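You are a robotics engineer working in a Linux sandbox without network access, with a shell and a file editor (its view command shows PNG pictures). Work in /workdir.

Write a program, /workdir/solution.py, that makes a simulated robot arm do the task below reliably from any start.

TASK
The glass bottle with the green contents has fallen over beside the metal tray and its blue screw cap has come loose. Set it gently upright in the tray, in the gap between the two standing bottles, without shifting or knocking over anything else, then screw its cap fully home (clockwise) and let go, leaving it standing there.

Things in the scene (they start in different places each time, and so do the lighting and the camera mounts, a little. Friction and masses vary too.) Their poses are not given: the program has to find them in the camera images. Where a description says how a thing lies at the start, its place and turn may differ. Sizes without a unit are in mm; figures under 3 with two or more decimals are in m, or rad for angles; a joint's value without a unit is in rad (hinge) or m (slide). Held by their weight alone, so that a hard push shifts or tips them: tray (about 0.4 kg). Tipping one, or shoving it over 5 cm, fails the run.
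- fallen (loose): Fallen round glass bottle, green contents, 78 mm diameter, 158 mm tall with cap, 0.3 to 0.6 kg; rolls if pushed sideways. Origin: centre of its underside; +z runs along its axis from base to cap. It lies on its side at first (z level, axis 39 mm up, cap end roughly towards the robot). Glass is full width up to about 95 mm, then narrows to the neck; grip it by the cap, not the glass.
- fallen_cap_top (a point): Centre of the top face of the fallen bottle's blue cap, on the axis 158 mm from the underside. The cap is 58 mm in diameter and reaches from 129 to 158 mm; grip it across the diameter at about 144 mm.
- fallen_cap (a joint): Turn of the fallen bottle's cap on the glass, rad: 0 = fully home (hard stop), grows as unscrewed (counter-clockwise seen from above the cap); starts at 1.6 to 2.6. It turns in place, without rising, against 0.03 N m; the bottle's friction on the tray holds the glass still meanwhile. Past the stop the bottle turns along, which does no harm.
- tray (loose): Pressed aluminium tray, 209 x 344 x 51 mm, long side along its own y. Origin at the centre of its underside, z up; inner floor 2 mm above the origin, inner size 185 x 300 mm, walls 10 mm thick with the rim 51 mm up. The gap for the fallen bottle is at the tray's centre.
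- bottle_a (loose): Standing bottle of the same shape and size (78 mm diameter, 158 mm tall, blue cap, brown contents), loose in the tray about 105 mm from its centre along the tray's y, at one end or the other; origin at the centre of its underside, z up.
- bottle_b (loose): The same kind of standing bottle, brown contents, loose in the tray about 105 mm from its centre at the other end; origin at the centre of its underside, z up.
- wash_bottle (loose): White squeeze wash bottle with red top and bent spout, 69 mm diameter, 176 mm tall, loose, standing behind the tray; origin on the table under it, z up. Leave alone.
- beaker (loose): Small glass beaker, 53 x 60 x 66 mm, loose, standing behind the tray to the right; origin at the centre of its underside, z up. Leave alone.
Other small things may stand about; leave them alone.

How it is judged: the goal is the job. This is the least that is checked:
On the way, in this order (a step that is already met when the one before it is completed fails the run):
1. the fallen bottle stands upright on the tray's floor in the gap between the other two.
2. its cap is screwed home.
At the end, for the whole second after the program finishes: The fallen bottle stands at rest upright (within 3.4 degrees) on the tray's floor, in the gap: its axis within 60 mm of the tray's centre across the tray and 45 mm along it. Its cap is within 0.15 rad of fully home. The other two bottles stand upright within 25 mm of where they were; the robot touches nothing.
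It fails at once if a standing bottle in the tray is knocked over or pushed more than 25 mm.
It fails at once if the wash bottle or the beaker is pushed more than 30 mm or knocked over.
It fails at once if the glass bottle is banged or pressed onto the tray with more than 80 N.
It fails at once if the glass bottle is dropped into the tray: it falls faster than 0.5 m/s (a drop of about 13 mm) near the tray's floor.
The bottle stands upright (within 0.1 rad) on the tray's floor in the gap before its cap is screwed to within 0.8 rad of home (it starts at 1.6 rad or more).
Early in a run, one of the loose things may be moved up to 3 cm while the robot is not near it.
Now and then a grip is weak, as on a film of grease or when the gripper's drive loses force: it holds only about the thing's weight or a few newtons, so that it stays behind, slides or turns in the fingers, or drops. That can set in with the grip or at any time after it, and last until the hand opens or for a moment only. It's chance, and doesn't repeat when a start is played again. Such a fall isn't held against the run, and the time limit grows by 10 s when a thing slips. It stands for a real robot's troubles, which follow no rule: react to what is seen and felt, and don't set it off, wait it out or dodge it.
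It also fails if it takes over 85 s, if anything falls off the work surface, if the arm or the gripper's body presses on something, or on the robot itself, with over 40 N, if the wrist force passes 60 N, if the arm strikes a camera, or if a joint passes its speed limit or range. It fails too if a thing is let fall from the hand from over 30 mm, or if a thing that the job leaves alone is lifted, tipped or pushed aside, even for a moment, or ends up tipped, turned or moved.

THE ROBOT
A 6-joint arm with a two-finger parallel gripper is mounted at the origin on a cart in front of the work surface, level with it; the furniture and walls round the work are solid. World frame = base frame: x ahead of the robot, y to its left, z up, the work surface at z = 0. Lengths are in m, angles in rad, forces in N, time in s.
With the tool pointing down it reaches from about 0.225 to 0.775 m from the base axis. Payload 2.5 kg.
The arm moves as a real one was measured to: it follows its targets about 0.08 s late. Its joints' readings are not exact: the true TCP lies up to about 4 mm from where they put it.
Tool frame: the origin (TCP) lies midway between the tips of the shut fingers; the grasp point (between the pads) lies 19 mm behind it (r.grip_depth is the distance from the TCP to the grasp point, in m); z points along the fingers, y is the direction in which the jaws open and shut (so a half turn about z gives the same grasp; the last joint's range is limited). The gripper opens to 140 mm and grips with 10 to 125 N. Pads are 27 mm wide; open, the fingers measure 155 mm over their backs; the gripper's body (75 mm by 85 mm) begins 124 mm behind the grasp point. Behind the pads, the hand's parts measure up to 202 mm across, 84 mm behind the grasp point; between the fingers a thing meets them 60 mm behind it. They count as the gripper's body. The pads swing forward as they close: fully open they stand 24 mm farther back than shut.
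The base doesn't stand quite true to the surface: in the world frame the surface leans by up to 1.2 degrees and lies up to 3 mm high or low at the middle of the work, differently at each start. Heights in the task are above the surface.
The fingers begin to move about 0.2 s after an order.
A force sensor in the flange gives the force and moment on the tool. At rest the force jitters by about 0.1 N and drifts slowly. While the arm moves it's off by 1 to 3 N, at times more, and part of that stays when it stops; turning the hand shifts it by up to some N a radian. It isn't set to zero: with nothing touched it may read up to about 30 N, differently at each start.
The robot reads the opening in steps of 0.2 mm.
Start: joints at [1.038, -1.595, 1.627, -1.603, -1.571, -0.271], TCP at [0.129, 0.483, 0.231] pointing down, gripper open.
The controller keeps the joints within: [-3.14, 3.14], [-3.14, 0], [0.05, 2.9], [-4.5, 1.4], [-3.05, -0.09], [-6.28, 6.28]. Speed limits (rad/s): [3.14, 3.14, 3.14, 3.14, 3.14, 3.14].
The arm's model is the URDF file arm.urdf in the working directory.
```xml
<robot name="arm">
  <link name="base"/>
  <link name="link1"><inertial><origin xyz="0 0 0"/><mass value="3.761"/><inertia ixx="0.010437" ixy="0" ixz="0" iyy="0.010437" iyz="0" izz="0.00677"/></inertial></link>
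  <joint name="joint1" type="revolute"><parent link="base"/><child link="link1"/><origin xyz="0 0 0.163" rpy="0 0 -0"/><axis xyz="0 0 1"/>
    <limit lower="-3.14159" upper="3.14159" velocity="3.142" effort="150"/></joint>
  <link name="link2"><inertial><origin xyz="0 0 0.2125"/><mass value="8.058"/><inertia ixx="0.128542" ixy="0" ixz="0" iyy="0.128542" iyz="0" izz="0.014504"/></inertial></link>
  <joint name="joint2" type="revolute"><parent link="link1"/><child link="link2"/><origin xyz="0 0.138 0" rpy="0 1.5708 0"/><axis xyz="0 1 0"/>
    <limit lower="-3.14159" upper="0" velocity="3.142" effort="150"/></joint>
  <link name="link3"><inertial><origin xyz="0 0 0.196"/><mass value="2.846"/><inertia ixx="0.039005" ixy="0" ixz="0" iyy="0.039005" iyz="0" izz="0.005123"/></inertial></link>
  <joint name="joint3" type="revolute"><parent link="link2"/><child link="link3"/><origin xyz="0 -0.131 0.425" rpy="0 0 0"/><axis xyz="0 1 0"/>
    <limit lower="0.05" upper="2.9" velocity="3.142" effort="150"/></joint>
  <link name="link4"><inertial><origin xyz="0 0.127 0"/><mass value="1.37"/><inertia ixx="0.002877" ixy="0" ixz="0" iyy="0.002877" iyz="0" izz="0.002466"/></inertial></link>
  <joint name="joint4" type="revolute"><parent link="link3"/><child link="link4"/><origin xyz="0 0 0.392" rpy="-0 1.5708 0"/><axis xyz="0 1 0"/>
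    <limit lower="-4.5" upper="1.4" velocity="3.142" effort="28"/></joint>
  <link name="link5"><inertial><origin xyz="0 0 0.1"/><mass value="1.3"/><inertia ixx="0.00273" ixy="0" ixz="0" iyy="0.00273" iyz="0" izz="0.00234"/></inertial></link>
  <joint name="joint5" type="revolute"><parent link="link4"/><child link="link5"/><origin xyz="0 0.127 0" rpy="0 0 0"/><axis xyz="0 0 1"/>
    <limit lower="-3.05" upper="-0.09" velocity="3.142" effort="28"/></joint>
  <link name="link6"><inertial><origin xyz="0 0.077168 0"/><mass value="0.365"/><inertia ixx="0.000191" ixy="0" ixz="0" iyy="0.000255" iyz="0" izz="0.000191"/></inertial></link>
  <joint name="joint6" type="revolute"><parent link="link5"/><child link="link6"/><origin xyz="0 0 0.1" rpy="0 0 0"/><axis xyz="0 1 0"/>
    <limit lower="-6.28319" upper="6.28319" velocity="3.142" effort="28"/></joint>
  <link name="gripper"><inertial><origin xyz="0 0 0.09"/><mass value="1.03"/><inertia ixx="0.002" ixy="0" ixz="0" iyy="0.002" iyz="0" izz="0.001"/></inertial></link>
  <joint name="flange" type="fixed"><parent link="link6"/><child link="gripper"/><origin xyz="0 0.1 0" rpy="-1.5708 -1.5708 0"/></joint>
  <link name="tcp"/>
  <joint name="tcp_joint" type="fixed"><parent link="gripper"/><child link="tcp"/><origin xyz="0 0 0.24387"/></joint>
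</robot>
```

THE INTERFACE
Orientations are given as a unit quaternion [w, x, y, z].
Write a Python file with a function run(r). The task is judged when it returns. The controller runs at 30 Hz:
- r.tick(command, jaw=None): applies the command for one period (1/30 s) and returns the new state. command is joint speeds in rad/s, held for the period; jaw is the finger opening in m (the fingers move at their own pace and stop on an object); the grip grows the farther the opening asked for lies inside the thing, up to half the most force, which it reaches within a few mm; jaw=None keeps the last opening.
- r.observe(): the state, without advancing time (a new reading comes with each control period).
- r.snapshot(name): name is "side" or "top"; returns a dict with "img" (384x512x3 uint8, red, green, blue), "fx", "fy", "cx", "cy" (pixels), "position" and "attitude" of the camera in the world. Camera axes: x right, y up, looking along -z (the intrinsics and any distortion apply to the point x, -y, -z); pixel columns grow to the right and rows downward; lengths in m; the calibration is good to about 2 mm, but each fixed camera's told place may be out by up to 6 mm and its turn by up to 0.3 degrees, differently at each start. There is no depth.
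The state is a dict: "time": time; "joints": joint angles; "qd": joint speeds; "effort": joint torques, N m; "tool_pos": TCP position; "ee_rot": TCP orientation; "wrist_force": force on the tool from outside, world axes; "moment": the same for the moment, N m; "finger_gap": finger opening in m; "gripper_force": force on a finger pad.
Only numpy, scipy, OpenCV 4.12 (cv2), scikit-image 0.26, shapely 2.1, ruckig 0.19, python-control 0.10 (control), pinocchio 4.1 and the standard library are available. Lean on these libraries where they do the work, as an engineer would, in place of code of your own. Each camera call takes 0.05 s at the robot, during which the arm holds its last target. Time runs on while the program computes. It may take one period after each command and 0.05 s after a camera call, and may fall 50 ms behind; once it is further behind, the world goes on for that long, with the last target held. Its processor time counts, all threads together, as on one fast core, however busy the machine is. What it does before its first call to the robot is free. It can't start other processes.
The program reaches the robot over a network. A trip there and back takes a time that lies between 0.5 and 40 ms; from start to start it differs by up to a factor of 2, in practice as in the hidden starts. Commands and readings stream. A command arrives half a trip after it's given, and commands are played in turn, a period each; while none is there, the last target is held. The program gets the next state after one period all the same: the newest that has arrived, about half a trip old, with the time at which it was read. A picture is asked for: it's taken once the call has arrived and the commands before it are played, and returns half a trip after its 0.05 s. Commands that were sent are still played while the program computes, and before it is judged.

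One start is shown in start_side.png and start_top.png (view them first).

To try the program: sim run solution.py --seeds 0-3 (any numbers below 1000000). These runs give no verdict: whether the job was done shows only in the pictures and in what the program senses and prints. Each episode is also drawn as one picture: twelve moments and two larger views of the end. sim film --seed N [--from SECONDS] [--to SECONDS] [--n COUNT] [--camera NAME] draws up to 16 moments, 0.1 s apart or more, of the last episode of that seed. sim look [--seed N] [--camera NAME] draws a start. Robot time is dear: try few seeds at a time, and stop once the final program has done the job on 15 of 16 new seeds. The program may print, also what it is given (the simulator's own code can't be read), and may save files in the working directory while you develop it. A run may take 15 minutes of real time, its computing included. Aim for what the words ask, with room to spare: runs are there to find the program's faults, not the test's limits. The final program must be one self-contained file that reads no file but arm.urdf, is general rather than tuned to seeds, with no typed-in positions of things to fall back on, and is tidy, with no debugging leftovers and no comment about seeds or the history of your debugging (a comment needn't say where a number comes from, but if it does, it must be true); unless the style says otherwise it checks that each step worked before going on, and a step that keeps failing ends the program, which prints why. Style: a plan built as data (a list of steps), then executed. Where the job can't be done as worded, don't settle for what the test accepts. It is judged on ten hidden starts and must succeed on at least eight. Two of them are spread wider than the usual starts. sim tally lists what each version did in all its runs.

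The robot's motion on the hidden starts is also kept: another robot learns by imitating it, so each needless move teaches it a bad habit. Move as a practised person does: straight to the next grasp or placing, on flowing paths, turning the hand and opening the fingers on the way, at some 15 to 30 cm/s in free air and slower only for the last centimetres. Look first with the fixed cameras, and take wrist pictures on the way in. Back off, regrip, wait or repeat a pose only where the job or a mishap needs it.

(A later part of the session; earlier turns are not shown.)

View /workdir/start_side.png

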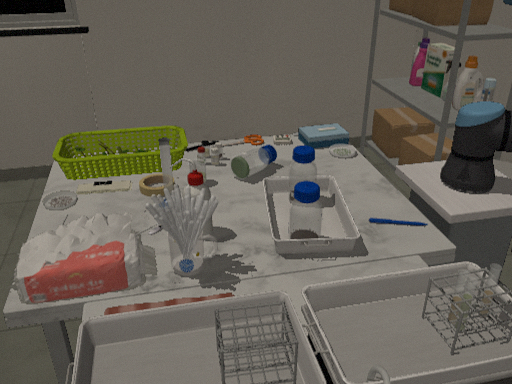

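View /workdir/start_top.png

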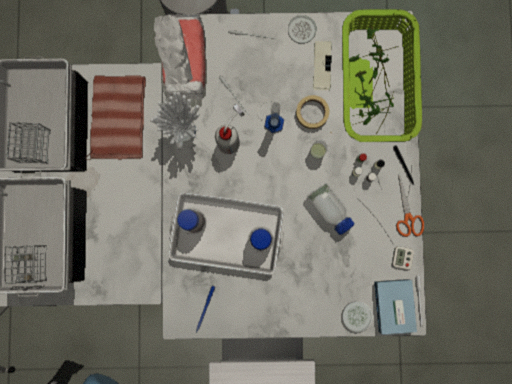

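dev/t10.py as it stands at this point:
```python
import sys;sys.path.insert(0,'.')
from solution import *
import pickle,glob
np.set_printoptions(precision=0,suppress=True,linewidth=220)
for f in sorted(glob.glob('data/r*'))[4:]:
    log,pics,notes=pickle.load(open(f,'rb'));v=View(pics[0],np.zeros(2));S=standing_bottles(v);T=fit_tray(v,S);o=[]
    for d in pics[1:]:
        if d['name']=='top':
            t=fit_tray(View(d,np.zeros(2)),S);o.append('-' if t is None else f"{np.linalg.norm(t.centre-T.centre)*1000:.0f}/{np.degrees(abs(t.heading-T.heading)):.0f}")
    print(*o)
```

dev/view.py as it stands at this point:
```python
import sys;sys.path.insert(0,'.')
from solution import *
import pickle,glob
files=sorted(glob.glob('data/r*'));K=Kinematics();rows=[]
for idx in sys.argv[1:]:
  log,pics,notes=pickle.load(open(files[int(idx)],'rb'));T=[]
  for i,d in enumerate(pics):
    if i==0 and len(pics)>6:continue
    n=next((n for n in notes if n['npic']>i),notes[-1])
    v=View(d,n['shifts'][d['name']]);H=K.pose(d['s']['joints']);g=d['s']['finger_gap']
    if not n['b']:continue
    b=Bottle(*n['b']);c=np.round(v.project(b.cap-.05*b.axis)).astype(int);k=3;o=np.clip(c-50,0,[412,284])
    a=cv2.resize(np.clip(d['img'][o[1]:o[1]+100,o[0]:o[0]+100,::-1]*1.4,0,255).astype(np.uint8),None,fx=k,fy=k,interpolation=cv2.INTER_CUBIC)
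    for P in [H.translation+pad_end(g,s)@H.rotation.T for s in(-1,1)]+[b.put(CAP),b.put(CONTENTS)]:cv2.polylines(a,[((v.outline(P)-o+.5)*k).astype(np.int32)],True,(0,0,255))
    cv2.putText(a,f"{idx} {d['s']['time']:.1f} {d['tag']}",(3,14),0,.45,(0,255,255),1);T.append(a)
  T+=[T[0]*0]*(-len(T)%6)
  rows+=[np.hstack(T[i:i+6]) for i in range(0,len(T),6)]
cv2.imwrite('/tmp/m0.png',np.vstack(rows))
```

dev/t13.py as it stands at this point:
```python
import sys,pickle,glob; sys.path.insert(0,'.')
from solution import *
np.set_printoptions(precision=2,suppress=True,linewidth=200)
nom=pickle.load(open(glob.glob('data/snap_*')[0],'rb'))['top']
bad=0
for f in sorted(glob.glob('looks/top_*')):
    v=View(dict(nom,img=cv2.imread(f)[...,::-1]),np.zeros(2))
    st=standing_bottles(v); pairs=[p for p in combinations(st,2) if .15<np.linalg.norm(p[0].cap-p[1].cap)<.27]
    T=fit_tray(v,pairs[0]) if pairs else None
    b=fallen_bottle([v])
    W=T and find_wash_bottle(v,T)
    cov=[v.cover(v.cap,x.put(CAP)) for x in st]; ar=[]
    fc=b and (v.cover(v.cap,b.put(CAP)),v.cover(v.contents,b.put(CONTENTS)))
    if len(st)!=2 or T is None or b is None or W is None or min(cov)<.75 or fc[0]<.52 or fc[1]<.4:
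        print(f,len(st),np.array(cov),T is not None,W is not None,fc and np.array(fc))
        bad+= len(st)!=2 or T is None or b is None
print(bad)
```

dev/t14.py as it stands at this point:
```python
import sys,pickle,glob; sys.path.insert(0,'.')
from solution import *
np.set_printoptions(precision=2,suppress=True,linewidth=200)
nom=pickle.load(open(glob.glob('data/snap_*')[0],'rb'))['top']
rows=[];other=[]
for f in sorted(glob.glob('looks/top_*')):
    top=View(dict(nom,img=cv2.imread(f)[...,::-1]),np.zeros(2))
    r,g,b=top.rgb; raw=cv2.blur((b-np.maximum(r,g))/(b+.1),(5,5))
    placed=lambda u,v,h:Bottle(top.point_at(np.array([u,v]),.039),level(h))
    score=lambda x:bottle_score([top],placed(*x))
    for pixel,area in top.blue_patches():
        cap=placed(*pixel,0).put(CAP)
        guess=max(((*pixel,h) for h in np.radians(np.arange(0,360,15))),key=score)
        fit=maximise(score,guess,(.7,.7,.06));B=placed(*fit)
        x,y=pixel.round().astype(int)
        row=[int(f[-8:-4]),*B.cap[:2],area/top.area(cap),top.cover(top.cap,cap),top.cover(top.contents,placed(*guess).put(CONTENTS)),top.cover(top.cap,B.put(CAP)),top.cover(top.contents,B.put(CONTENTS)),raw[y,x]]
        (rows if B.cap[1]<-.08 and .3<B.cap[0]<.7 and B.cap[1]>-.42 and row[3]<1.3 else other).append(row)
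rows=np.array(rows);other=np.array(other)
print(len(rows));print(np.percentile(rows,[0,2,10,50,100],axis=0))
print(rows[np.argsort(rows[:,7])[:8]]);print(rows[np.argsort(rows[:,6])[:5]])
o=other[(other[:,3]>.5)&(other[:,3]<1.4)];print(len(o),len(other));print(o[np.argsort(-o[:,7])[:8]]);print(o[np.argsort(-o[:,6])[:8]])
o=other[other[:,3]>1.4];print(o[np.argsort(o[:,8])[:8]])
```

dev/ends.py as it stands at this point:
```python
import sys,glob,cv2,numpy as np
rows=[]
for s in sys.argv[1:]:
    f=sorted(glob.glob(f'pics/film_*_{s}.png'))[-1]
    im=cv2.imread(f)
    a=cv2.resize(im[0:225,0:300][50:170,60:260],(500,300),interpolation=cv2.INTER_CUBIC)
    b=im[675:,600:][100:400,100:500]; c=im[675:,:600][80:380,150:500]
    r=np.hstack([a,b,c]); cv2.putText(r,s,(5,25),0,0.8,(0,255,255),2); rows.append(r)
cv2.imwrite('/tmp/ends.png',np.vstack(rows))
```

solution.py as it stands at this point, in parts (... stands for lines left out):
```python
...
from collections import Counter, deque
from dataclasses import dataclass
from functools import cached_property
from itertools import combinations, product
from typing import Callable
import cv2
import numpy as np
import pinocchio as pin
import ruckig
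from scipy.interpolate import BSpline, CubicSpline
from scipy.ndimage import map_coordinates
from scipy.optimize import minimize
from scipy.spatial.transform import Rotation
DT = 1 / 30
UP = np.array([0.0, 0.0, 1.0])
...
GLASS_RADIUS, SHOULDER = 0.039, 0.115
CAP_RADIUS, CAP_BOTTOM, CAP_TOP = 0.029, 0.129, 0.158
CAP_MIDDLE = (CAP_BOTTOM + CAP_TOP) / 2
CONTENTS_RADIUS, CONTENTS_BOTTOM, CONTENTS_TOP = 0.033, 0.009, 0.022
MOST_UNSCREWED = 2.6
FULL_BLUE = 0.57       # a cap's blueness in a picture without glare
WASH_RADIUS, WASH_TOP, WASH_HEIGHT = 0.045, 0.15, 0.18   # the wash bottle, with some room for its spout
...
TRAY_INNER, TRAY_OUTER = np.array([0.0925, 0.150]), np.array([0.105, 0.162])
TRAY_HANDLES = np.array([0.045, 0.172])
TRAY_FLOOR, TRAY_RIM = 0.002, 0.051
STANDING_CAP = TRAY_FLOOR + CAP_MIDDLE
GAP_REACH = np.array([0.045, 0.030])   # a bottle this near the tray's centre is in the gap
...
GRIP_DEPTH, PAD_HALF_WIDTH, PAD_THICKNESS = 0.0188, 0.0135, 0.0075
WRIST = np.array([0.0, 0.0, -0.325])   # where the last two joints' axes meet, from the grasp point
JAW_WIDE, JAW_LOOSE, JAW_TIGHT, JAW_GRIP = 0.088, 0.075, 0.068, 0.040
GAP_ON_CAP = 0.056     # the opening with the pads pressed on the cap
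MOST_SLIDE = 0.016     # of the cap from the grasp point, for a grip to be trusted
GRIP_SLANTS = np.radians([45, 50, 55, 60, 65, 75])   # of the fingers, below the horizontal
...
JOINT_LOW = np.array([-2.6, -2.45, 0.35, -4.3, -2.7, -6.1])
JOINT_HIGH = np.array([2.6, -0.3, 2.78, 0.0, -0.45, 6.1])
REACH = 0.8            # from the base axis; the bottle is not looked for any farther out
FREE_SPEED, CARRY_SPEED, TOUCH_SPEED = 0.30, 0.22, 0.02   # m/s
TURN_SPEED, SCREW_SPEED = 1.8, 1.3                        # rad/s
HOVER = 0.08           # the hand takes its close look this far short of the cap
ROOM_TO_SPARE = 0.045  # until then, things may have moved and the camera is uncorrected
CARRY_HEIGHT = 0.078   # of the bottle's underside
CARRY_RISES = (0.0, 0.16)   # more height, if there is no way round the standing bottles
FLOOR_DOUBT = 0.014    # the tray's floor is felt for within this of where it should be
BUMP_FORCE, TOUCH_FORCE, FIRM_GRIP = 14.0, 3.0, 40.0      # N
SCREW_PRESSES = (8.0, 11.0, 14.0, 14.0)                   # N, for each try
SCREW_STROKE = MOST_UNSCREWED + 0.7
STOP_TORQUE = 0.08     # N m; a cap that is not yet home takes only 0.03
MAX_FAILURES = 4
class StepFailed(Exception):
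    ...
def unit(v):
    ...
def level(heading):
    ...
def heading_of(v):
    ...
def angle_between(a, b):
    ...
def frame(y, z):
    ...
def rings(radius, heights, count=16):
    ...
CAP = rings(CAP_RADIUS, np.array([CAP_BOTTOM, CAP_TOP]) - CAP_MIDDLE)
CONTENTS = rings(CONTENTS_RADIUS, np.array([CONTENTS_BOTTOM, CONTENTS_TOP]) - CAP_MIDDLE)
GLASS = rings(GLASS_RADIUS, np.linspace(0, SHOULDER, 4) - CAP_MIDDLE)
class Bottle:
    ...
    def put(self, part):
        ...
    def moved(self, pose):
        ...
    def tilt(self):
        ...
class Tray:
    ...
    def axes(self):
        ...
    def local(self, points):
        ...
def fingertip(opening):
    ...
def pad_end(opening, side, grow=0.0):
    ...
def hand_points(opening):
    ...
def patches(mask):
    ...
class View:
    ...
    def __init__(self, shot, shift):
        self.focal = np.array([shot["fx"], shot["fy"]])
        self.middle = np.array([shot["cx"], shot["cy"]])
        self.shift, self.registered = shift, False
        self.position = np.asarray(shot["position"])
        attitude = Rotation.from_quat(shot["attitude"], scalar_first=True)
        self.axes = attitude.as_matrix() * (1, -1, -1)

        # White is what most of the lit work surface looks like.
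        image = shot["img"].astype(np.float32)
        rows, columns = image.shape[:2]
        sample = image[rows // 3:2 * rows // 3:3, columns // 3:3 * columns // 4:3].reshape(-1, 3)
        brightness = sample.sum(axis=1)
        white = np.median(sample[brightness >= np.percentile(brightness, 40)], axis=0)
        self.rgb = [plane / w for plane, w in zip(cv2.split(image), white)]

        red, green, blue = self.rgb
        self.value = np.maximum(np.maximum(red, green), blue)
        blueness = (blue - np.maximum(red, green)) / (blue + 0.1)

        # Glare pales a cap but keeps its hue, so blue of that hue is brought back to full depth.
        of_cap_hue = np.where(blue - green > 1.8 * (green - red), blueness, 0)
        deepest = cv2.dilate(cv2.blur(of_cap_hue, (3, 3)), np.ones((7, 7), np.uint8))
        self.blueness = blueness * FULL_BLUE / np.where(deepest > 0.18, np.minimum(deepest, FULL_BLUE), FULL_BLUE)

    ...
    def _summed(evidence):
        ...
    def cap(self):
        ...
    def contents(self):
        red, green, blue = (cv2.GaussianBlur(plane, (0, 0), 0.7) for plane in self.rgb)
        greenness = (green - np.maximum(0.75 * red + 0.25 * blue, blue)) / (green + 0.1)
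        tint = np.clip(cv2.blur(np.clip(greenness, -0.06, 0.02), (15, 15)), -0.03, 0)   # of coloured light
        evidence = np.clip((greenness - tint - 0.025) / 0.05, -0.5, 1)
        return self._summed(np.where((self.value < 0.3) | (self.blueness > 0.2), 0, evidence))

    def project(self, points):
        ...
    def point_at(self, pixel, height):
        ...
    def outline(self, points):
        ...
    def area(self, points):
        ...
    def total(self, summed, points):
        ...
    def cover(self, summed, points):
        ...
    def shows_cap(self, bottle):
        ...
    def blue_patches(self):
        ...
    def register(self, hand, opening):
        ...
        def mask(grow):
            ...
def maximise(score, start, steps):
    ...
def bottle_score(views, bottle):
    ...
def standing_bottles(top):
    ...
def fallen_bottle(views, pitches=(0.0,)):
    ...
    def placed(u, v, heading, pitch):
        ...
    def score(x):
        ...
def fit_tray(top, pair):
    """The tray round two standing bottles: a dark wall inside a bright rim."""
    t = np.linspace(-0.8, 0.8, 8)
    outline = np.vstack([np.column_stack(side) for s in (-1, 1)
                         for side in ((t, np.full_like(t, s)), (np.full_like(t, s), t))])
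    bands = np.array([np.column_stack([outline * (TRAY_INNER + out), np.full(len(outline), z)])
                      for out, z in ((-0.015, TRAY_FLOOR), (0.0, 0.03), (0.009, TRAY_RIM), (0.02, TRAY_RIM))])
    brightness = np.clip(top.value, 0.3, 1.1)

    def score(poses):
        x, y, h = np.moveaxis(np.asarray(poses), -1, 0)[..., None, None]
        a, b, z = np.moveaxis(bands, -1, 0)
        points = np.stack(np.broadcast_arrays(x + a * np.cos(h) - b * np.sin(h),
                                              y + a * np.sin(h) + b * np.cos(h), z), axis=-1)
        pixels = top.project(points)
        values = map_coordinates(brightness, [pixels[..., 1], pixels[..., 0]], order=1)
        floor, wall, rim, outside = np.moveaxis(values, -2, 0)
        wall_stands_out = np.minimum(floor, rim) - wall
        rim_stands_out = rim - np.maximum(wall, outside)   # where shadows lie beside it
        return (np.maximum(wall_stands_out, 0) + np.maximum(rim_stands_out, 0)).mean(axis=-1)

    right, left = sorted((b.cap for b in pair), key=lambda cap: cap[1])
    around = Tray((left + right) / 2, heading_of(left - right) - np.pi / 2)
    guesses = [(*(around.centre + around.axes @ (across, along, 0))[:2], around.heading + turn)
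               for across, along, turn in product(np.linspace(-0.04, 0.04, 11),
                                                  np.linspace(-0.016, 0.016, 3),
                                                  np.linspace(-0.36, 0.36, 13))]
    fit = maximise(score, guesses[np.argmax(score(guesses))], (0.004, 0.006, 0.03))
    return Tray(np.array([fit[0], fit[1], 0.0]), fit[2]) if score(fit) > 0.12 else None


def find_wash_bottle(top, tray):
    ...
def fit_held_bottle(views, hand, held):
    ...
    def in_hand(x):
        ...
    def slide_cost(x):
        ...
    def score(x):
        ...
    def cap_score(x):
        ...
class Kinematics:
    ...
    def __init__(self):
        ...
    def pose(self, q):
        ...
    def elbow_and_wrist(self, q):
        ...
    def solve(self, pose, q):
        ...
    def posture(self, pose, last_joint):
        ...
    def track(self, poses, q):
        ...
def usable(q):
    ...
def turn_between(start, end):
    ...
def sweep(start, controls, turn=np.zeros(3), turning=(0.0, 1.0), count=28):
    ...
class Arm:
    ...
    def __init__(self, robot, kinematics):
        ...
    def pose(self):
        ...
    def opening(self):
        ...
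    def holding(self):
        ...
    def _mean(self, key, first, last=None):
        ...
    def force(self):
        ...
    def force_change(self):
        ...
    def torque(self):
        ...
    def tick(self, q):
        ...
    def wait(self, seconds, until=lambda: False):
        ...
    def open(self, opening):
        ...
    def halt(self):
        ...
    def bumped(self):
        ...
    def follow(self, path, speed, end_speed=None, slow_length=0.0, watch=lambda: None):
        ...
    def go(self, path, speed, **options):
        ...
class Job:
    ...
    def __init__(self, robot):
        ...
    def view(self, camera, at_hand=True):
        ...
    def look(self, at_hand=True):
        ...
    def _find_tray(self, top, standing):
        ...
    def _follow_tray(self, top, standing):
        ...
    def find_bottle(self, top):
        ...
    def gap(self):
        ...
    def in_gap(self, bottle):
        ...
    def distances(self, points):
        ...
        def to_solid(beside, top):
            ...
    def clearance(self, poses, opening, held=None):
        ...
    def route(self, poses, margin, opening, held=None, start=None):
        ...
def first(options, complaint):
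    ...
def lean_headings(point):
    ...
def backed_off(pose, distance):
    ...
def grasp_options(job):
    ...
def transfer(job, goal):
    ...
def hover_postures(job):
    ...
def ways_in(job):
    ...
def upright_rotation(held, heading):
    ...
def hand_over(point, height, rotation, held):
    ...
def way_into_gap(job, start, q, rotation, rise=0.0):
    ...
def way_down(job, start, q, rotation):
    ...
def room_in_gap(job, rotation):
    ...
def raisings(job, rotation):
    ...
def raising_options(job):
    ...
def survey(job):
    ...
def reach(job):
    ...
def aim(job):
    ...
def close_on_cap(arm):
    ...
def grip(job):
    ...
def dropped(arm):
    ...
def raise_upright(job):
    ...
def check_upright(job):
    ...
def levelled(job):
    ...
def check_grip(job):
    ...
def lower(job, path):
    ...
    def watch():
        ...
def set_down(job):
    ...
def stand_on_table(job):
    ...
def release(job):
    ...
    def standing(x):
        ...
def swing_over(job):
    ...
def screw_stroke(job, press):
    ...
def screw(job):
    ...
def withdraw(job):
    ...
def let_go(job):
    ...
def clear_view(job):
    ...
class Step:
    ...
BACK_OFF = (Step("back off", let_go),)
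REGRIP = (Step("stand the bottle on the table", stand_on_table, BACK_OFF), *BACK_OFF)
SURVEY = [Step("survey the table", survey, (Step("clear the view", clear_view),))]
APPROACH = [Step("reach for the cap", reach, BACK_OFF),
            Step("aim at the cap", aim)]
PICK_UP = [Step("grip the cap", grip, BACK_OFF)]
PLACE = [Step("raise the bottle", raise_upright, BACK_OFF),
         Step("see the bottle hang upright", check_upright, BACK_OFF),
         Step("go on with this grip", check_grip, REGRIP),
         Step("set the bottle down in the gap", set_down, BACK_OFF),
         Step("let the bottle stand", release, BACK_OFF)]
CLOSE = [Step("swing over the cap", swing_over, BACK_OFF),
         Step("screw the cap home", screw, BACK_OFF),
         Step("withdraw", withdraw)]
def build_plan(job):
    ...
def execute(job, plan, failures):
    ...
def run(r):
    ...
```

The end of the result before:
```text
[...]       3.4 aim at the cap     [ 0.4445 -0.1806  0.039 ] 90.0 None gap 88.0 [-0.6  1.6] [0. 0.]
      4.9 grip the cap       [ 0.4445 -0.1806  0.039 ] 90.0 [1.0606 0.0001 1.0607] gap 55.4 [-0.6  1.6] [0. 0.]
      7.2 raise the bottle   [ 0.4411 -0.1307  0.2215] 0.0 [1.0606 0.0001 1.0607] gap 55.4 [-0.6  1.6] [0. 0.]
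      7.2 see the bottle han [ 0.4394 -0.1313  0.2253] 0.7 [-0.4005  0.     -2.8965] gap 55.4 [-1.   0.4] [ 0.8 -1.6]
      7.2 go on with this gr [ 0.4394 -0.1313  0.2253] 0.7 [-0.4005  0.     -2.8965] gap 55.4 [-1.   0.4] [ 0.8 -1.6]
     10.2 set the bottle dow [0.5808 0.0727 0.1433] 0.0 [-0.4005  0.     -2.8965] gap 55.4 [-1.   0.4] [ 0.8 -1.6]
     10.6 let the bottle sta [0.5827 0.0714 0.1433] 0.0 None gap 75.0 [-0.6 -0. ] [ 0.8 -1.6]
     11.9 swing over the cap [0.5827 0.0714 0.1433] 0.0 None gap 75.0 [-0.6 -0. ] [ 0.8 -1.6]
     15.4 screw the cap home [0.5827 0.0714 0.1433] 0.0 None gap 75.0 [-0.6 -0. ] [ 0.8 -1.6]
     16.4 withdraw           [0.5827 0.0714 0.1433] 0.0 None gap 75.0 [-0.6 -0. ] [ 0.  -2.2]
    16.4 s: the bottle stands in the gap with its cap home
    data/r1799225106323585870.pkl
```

```bash
cd /workdir && python dev/t10.py | tail -5; python dev/view.py -1 -2 -3 -4 -5; mkdir -p looks_old && mv looks/* looks_old/ && for s in $(seq 2000 2149); do f=$(sim look --seed $s --camera top | awk '{print $2}'); mv $f looks/top_$s.png; done; python dev/t13.py; python dev/t14.py | head -32; cp /tmp/m0.png /tmp/m0_keep.png; python dev/t16.py
```

View /tmp/m0.png

View /tmp/a.png

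```text
1/0 0/0 0/0 1/0
0/0 0/0 0/0 0/0
0/0 0/0 0/1 0/0
1/0 4/1 1/2 3/1
0/0 0/0 0/0 1/1
looks/top_2108.png 2 [0.9 0.9] True True [0.84 0.28]
looks/top_2134.png 2 [0.79 0.77] True True [0.75 0.32]
0
150
[[2000.      0.36   -0.35    0.87    0.35    0.24    0.63    0.28    0.4 ]
 [2002.98    0.38   -0.33    0.88    0.45    0.34    0.65    0.45    0.41]
 [2014.9     0.4    -0.29    0.91    0.5     0.46    0.7     0.57    0.44]
 [2074.5     0.46   -0.22    0.96    0.67    0.62    0.79    0.77    0.56]
 [2149.      0.58   -0.09    1.1     0.88    0.92    0.9     0.94    0.59]]
[[2108.      0.5    -0.24    1.      0.72    0.27    0.84    0.28    0.5 ]
 [2134.      0.48   -0.25    0.98    0.77    0.24    0.75    0.32    0.42]
 [2069.      0.45   -0.29    0.98    0.75    0.36    0.82    0.4     0.45]
 [2039.      0.42   -0.14    0.9     0.7     0.35    0.72    0.45    0.41]
 [2121.      0.48   -0.21    0.98    0.73    0.48    0.79    0.47    0.43]
 [2029.      0.46   -0.26    0.95    0.71    0.43    0.78    0.48    0.45]
 [2088.      0.46   -0.18    0.93    0.78    0.45    0.83    0.49    0.46]
 [2003.      0.49   -0.22    1.04    0.47    0.39    0.75    0.5     0.57]]
[[2135.      0.54   -0.31    0.96    0.45    0.59    0.63    0.75    0.46]
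 [2037.      0.36   -0.24    0.89    0.59    0.48    0.64    0.76    0.56]
 [2019.      0.39   -0.19    0.89    0.5     0.62    0.64    0.69    0.57]
 [2110.      0.4    -0.18    0.88    0.57    0.42    0.65    0.61    0.57]
 [2109.      0.46   -0.3     0.95    0.58    0.74    0.65    0.83    0.56]]
299 599
[[2111.      0.32    0.18    0.64   -0.66    0.93   -0.67    0.94    0.3 ]
 [2128.      0.27    0.21    0.61   -0.7     0.88   -0.64    0.94    0.27]
 [2102.      0.32    0.15    0.62   -0.67    0.89   -0.65    0.9     0.29]
 [2122.      0.32    0.18    0.6    -0.7     0.75   -0.7     0.77    0.27]
 [2033.      0.33    0.19    0.62   -0.68    0.67   -0.69    0.75    0.23]
 [2049.      0.28    0.18    0.6    -0.69    0.54   -0.68    0.65    0.24]
 [2023.      0.33    0.18    0.6    -0.69    0.63   -0.69    0.64    0.25]
 [2064.      0.33    0.18    0.66   -0.66    0.62   -0.65    0.63    0.29]]
[[2034.      0.87   -0.04    0.93    0.47   -0.48    0.52   -0.48    0.16]
 [2054.      0.85   -0.05    0.95    0.51    0.32    0.5     0.32    0.15]
 [2056.      0.86   -0.03    0.92    0.46   -0.39    0.5    -0.38    0.15]
 [2058.      0.89   -0.05    0.86    0.47   -0.23    0.49   -0.22    0.17]
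[[2000.       0.177    0.043    0.       0.      -0.022   -0.005]
 [2002.98     0.233    0.088    0.       0.      -0.016   -0.004]
 [2014.9      0.373    0.204    0.       0.001   -0.01    -0.002]
 [2074.5      0.458    0.386    0.001    0.004    0.001    0.   ]
 [2134.1      0.55     0.475    0.002    0.012    0.01     0.002]
 [2149.       0.626    0.551    0.034    0.033    0.017    0.006]]
[[2085.       0.177    0.043    0.001    0.006   -0.009   -0.002]
 [2022.       0.216    0.085    0.034    0.002    0.002    0.002]
 [2138.       0.218    0.09     0.       0.008   -0.007   -0.   ]
 [2106.       0.233    0.125    0.002    0.009   -0.007   -0.004]
 [2066.       0.233    0.083    0.028    0.019    0.002   -0.001]
 [2038.       0.236    0.088    0.002    0.003    0.001   -0.003]
 [2062.       0.256    0.176    0.001    0.009   -0.       0.002]
 [2012.       0.302    0.111    0.002    0.017   -0.002   -0.   ]]
[[2022.       0.216    0.085    0.034    0.002    0.002    0.002]
 [2066.       0.233    0.083    0.028    0.019    0.002   -0.001]
 [2065.       0.368    0.373    0.005    0.001    0.001    0.001]
 [2120.       0.429    0.358    0.005    0.001   -0.015    0.003]
 [2086.       0.438    0.339    0.005    0.006    0.004   -0.001]
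 [2024.       0.353    0.205    0.004    0.033    0.008    0.001]]
```

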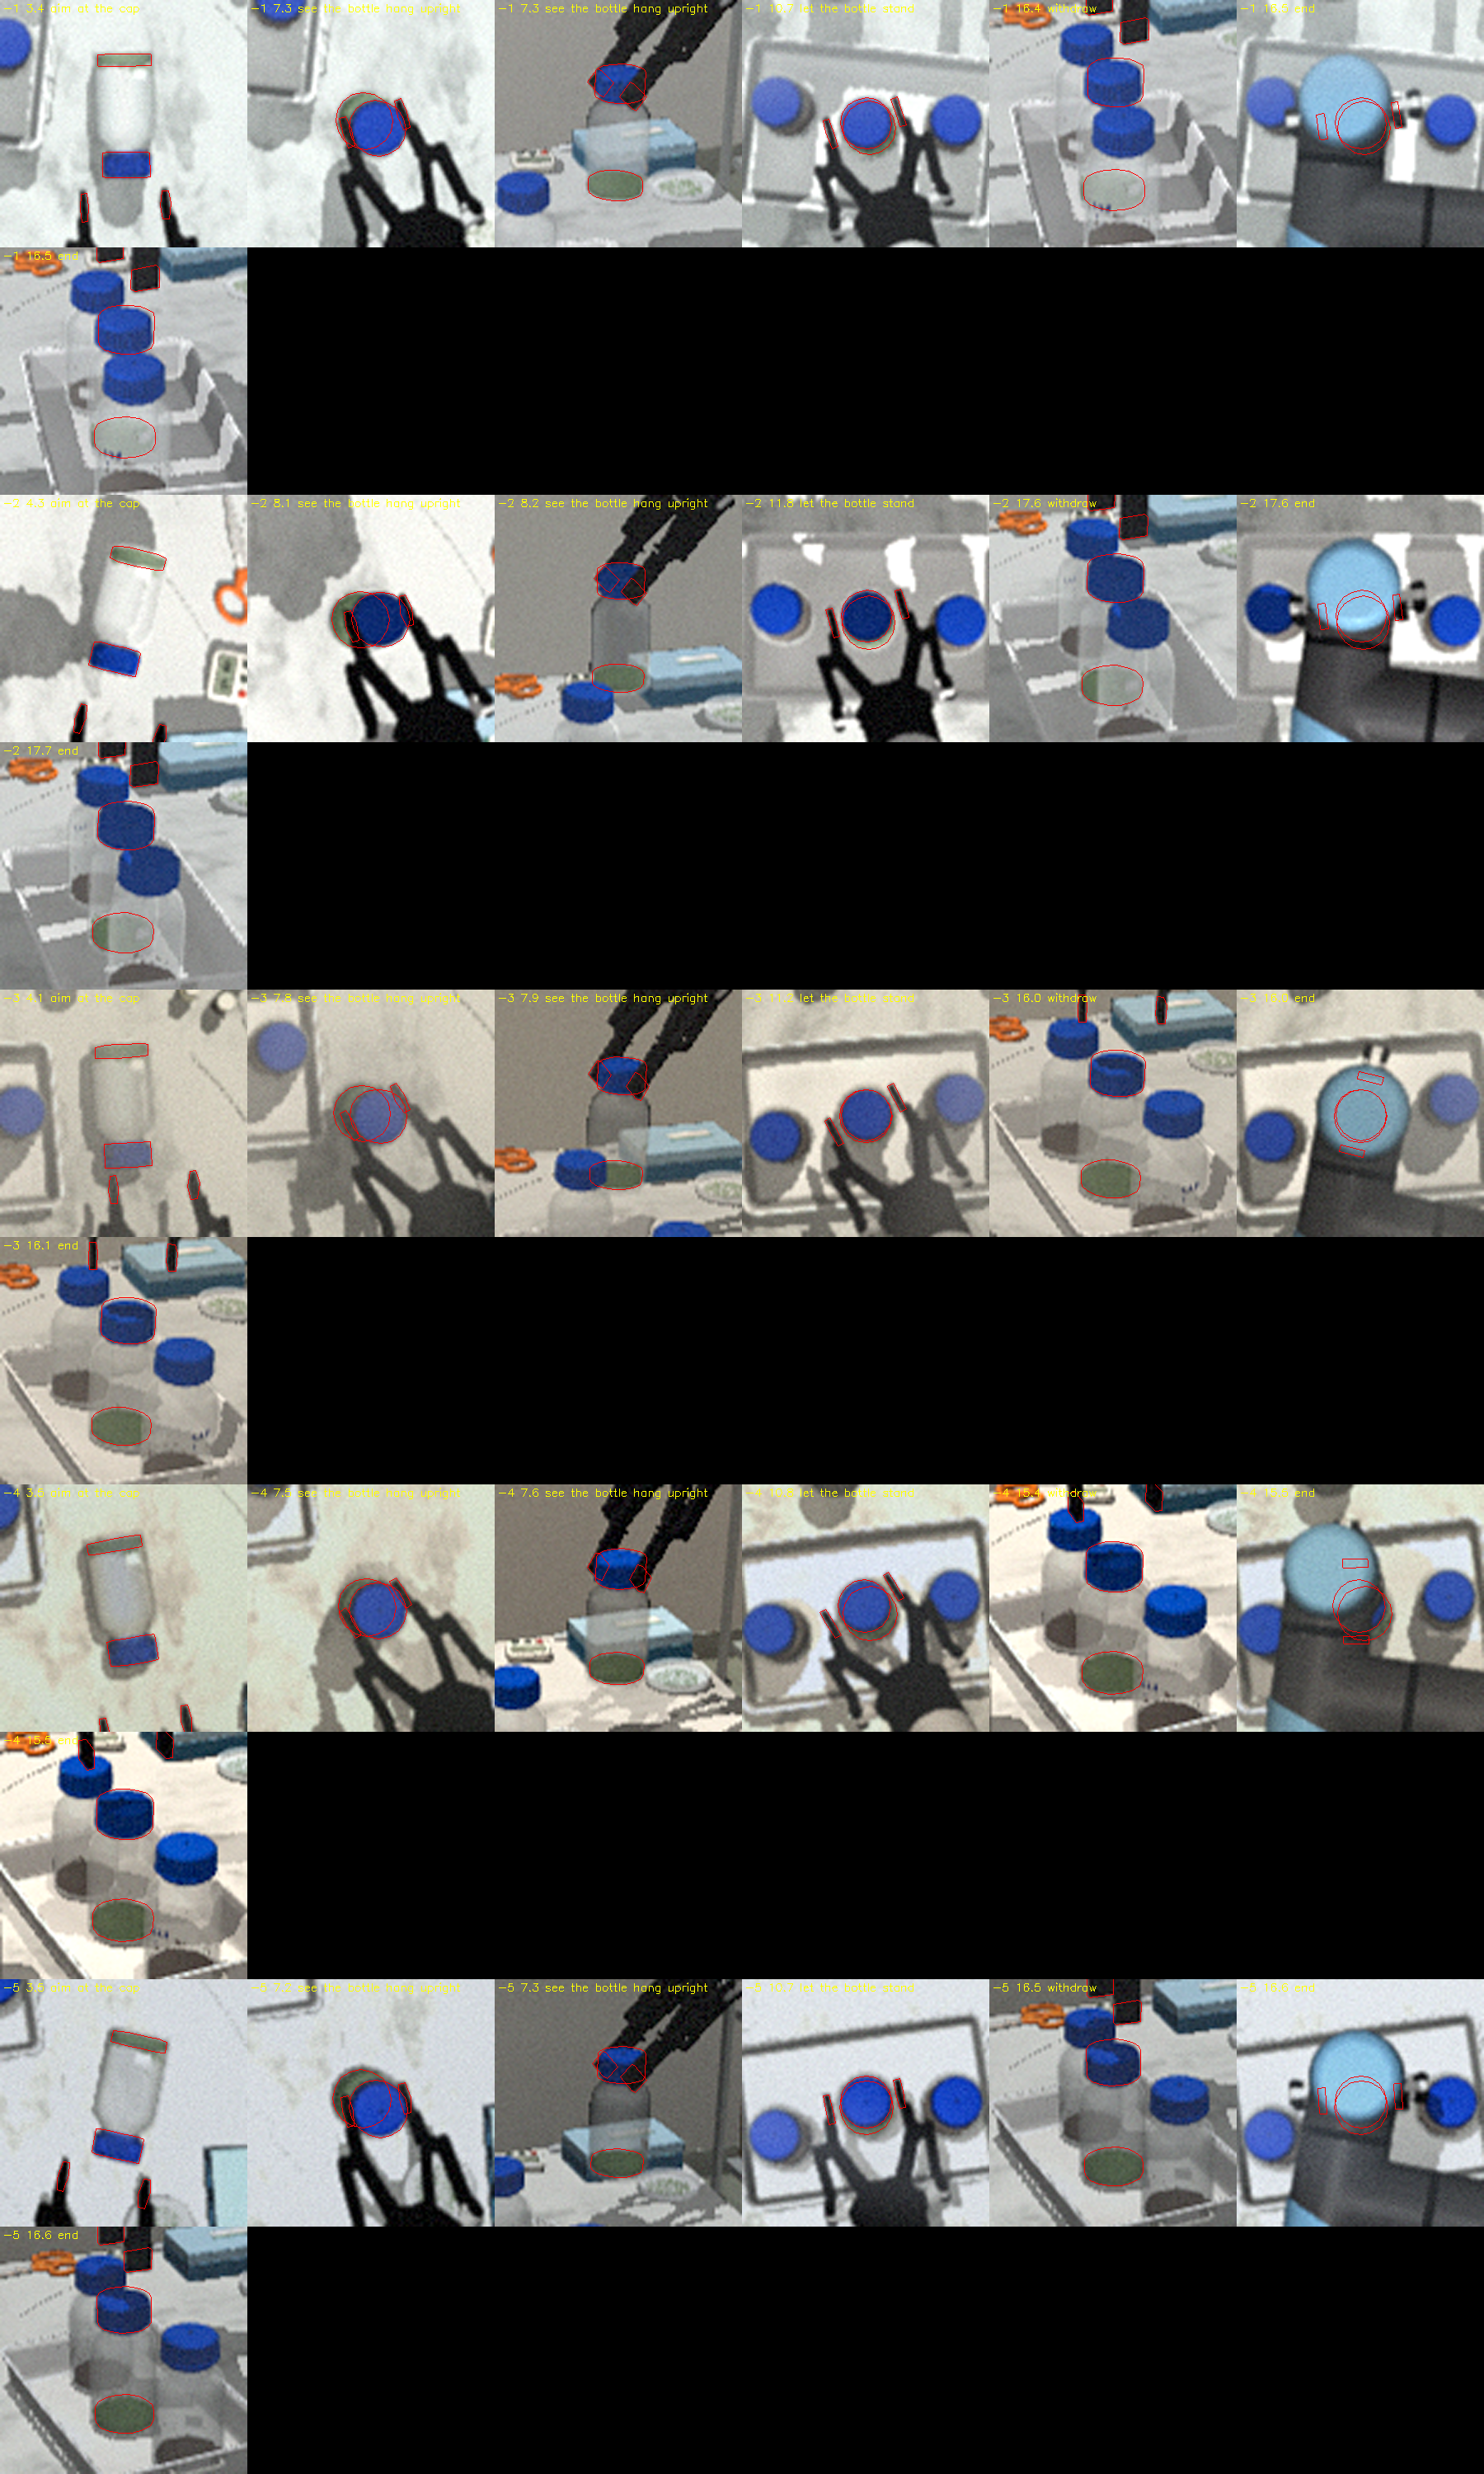

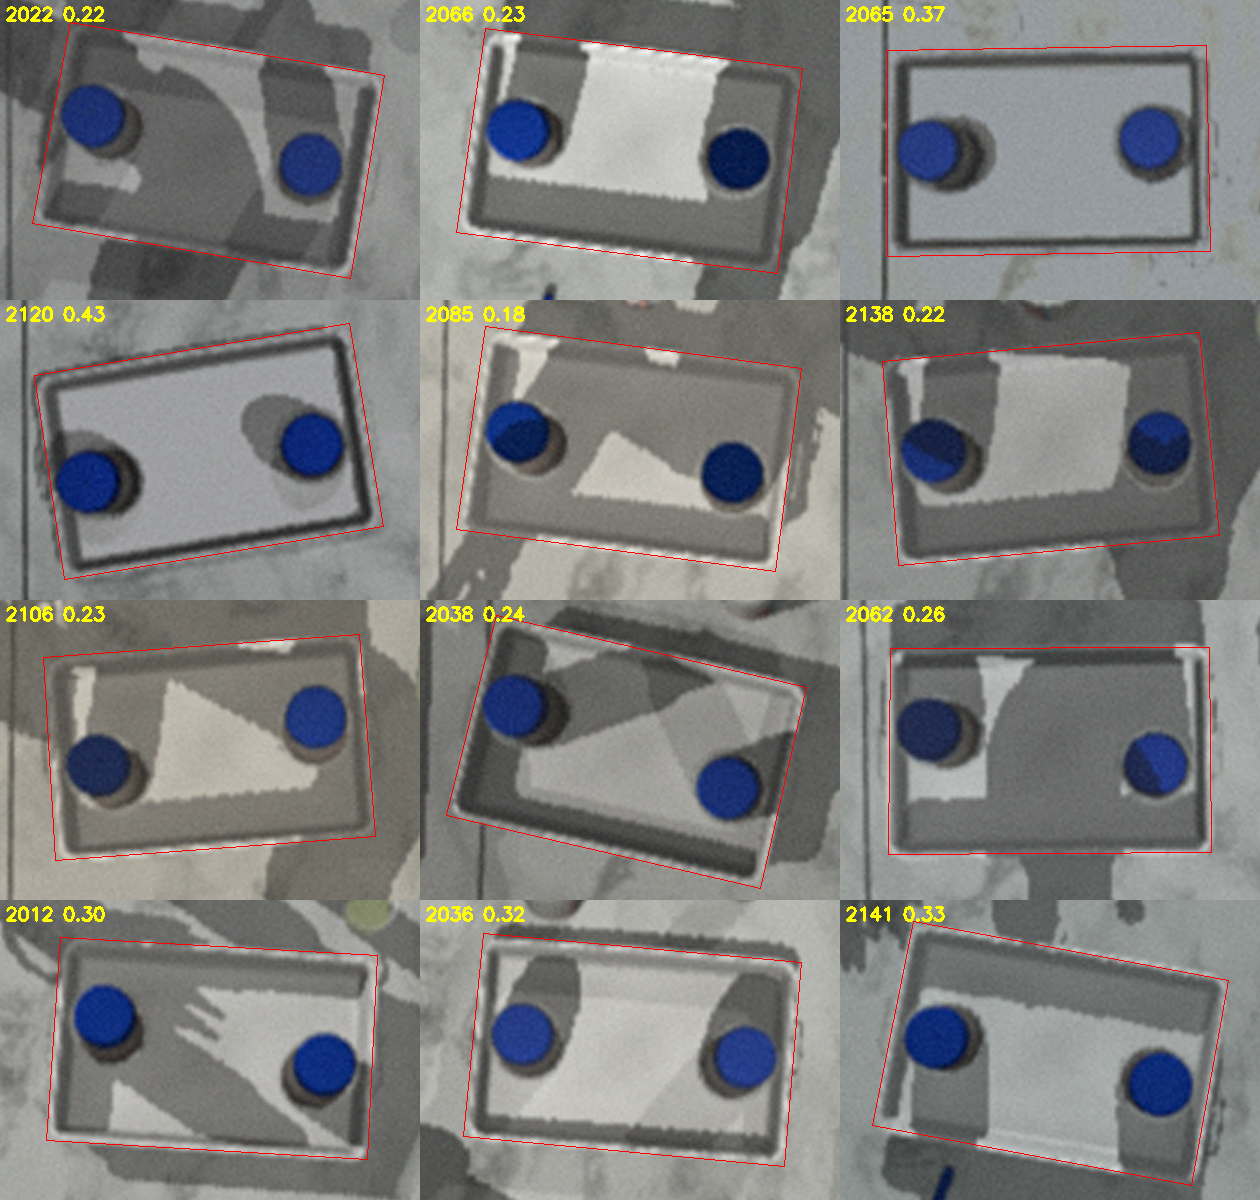

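```bash
cd /workdir && python - <<'E'
s=open('solution.py').read()
def rep(a,b):
    global s
    assert a in s,a
    s=s.replace(a,b)
rep("""        self.blueness = blueness * FULL_BLUE / np.where(deepest > 0.18, np.minimum(deepest, FULL_BLUE), FULL_BLUE)
""","""        paled = (deepest > 0.18) & (deepest < FULL_BLUE)
        self.blueness = blueness * FULL_BLUE / np.where(paled, deepest, FULL_BLUE)
""")
rep("""    bands = np.array([np.column_stack([outline * (TRAY_INNER + out), np.full(len(outline), z)])
                      for out, z in ((-0.015, TRAY_FLOOR), (0.0, 0.03), (0.009, TRAY_RIM), (0.02, TRAY_RIM))])
""","""    profile = ((-0.015, TRAY_FLOOR), (0.0, 0.03), (0.009, TRAY_RIM), (0.02, TRAY_RIM))
    bands = np.array([np.column_stack([outline * (TRAY_INNER + out), np.full(len(outline), z)])
                      for out, z in profile])
""")
rep("""        tint = np.clip(cv2.blur(np.clip(greenness, -0.06, 0.02), (15, 15)), -0.03, 0)   # of coloured light
        evidence = np.clip((greenness - tint - 0.025)""","""        light_tint = np.clip(cv2.blur(np.clip(greenness, -0.06, 0.02), (15, 15)), -0.03, 0)
        evidence = np.clip((greenness - light_tint - 0.025)""")
open('solution.py','w').write(s)
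E
diff dev/sol_v1.py solution.py; awk 'length>112' solution.py; python dev/t13.py; sim run solution.py --seeds 300-307 2>&1 | grep -v drawn; python dev/ends.py 300 301 302 303 304 305 306 307
```

View /tmp/ends.png

```text
31a32
> FULL_BLUE = 0.57       # a cap's blueness in a picture without glare
51a53
> REACH = 0.8            # from the base axis; the bottle is not looked for any farther out
193c195,201
<         self.blueness = (blue - np.maximum(red, green)) / (blue + 0.1)
---
>         blueness = (blue - np.maximum(red, green)) / (blue + 0.1)
> 
>         # Glare pales a cap but keeps its hue, so blue of that hue is brought back to full depth.
>         of_cap_hue = np.where(blue - green > 1.8 * (green - red), blueness, 0)
>         deepest = cv2.dilate(cv2.blur(of_cap_hue, (3, 3)), np.ones((7, 7), np.uint8))
>         paled = (deepest > 0.18) & (deepest < FULL_BLUE)
>         self.blueness = blueness * FULL_BLUE / np.where(paled, deepest, FULL_BLUE)
208c216,217
<         evidence = np.clip((greenness - 0.025) / 0.05, -0.5, 1)
---
>         light_tint = np.clip(cv2.blur(np.clip(greenness, -0.06, 0.02), (15, 15)), -0.03, 0)
>         evidence = np.clip((greenness - light_tint - 0.025) / 0.05, -0.5, 1)
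323c332,333
<         if not 0.55 < area / top.area(cap) < 1.35 or top.cover(top.cap, cap) < -0.25:
---
>         cap_sized = 0.55 < area / top.area(cap) < 1.35
>         if not cap_sized or top.cover(top.cap, cap) < -0.25 or np.hypot(*cap.mean(axis=0)[:2]) > REACH:
326c336
<         if top.cover(top.contents, placed(*guess).put(CONTENTS)) < 0:
---
>         if top.cover(top.contents, placed(*guess).put(CONTENTS)) < -0.2:
330c340
<         if top.cover(top.cap, bottle.put(CAP)) > 0.42 and top.cover(top.contents, bottle.put(CONTENTS)) > 0.3:
---
>         if top.cover(top.cap, bottle.put(CAP)) > 0.42 and top.cover(top.contents, bottle.put(CONTENTS)) > 0.05:
336c346
<     """The tray round two standing bottles: a dark wall between a bright floor and rim."""
---
>     """The tray round two standing bottles: a dark wall inside a bright rim."""
339a350
>     profile = ((-0.015, TRAY_FLOOR), (0.0, 0.03), (0.009, TRAY_RIM), (0.02, TRAY_RIM))
341c352
<                       for out, z in ((-0.015, TRAY_FLOOR), (0.0, 0.03), (0.012, TRAY_RIM))])
---
>                       for out, z in profile])
351,352c362,365
<         floor, wall, rim = np.moveaxis(values, -2, 0)
<         return (np.minimum(floor, rim) - wall).mean(axis=-1)
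---
>         floor, wall, rim, outside = np.moveaxis(values, -2, 0)
>         wall_stands_out = np.minimum(floor, rim) - wall
>         rim_stands_out = rim - np.maximum(wall, outside)   # where shadows lie beside it
>         return (np.maximum(wall_stands_out, 0) + np.maximum(rim_stands_out, 0)).mean(axis=-1)
368c381
<             patches((red > 2.1 * np.maximum(green, blue)) & (red > 0.35)) if area < 250]
---
>             patches((red > 1.5 * np.maximum(green, blue)) & (red > 0.35)) if area < 250]
looks/top_2108.png 2 [0.9 0.9] True True [0.84 0.28]
looks/top_2134.png 2 [0.79 0.77] True True [0.75 0.32]
0
seed 300: ran (18.87 s)
  peaks (forces smoothed over 0.04 s; joint_speed as a share of its limit): {'wrist_N': 8.78, 'joint_speed': 0.57}
  printed:
    17.5 s: the bottle stands in the gap with its cap home
seed 301: ran (18.64 s)
  peaks (forces smoothed over 0.04 s; joint_speed as a share of its limit): {'wrist_N': 12.4, 'joint_speed': 0.57}
  printed:
    17.3 s: the bottle stands in the gap with its cap home
seed 302: ran (17.97 s)
  peaks (forces smoothed over 0.04 s; joint_speed as a share of its limit): {'wrist_N': 14.06, 'joint_speed': 0.57}
  printed:
    16.6 s: the bottle stands in the gap with its cap home
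seed 303: ran (17.51 s)
  peaks (forces smoothed over 0.04 s; joint_speed as a share of its limit): {'wrist_N': 8.51, 'joint_speed': 0.53}
  printed:
    16.1 s: the bottle stands in the gap with its cap home
seed 304: ran (17.54 s)
  peaks (forces smoothed over 0.04 s; joint_speed as a share of its limit): {'wrist_N': 12.16, 'joint_speed': 0.55}
  printed:
    16.2 s: the bottle stands in the gap with its cap home
seed 305: ran (18.12 s, 0.05 s of it while the program computed)
  peaks (forces smoothed over 0.04 s; joint_speed as a share of its limit): {'wrist_N': 12.1, 'joint_speed': 0.57}
  printed:
    16.8 s: the bottle stands in the gap with its cap home
seed 306: ran (17.62 s, 0.14 s of it while the program computed)
  peaks (forces smoothed over 0.04 s; joint_speed as a share of its limit): {'wrist_N': 13.45, 'joint_speed': 0.57}
  printed:
    16.3 s: the bottle stands in the gap with its cap home
seed 307: ran (18.84 s)
  peaks (forces smoothed over 0.04 s; joint_speed as a share of its limit): {'wrist_N': 13.64, 'joint_speed': 0.56}
  printed:
    17.5 s: the bottle stands in the gap with its cap home
8 run
```

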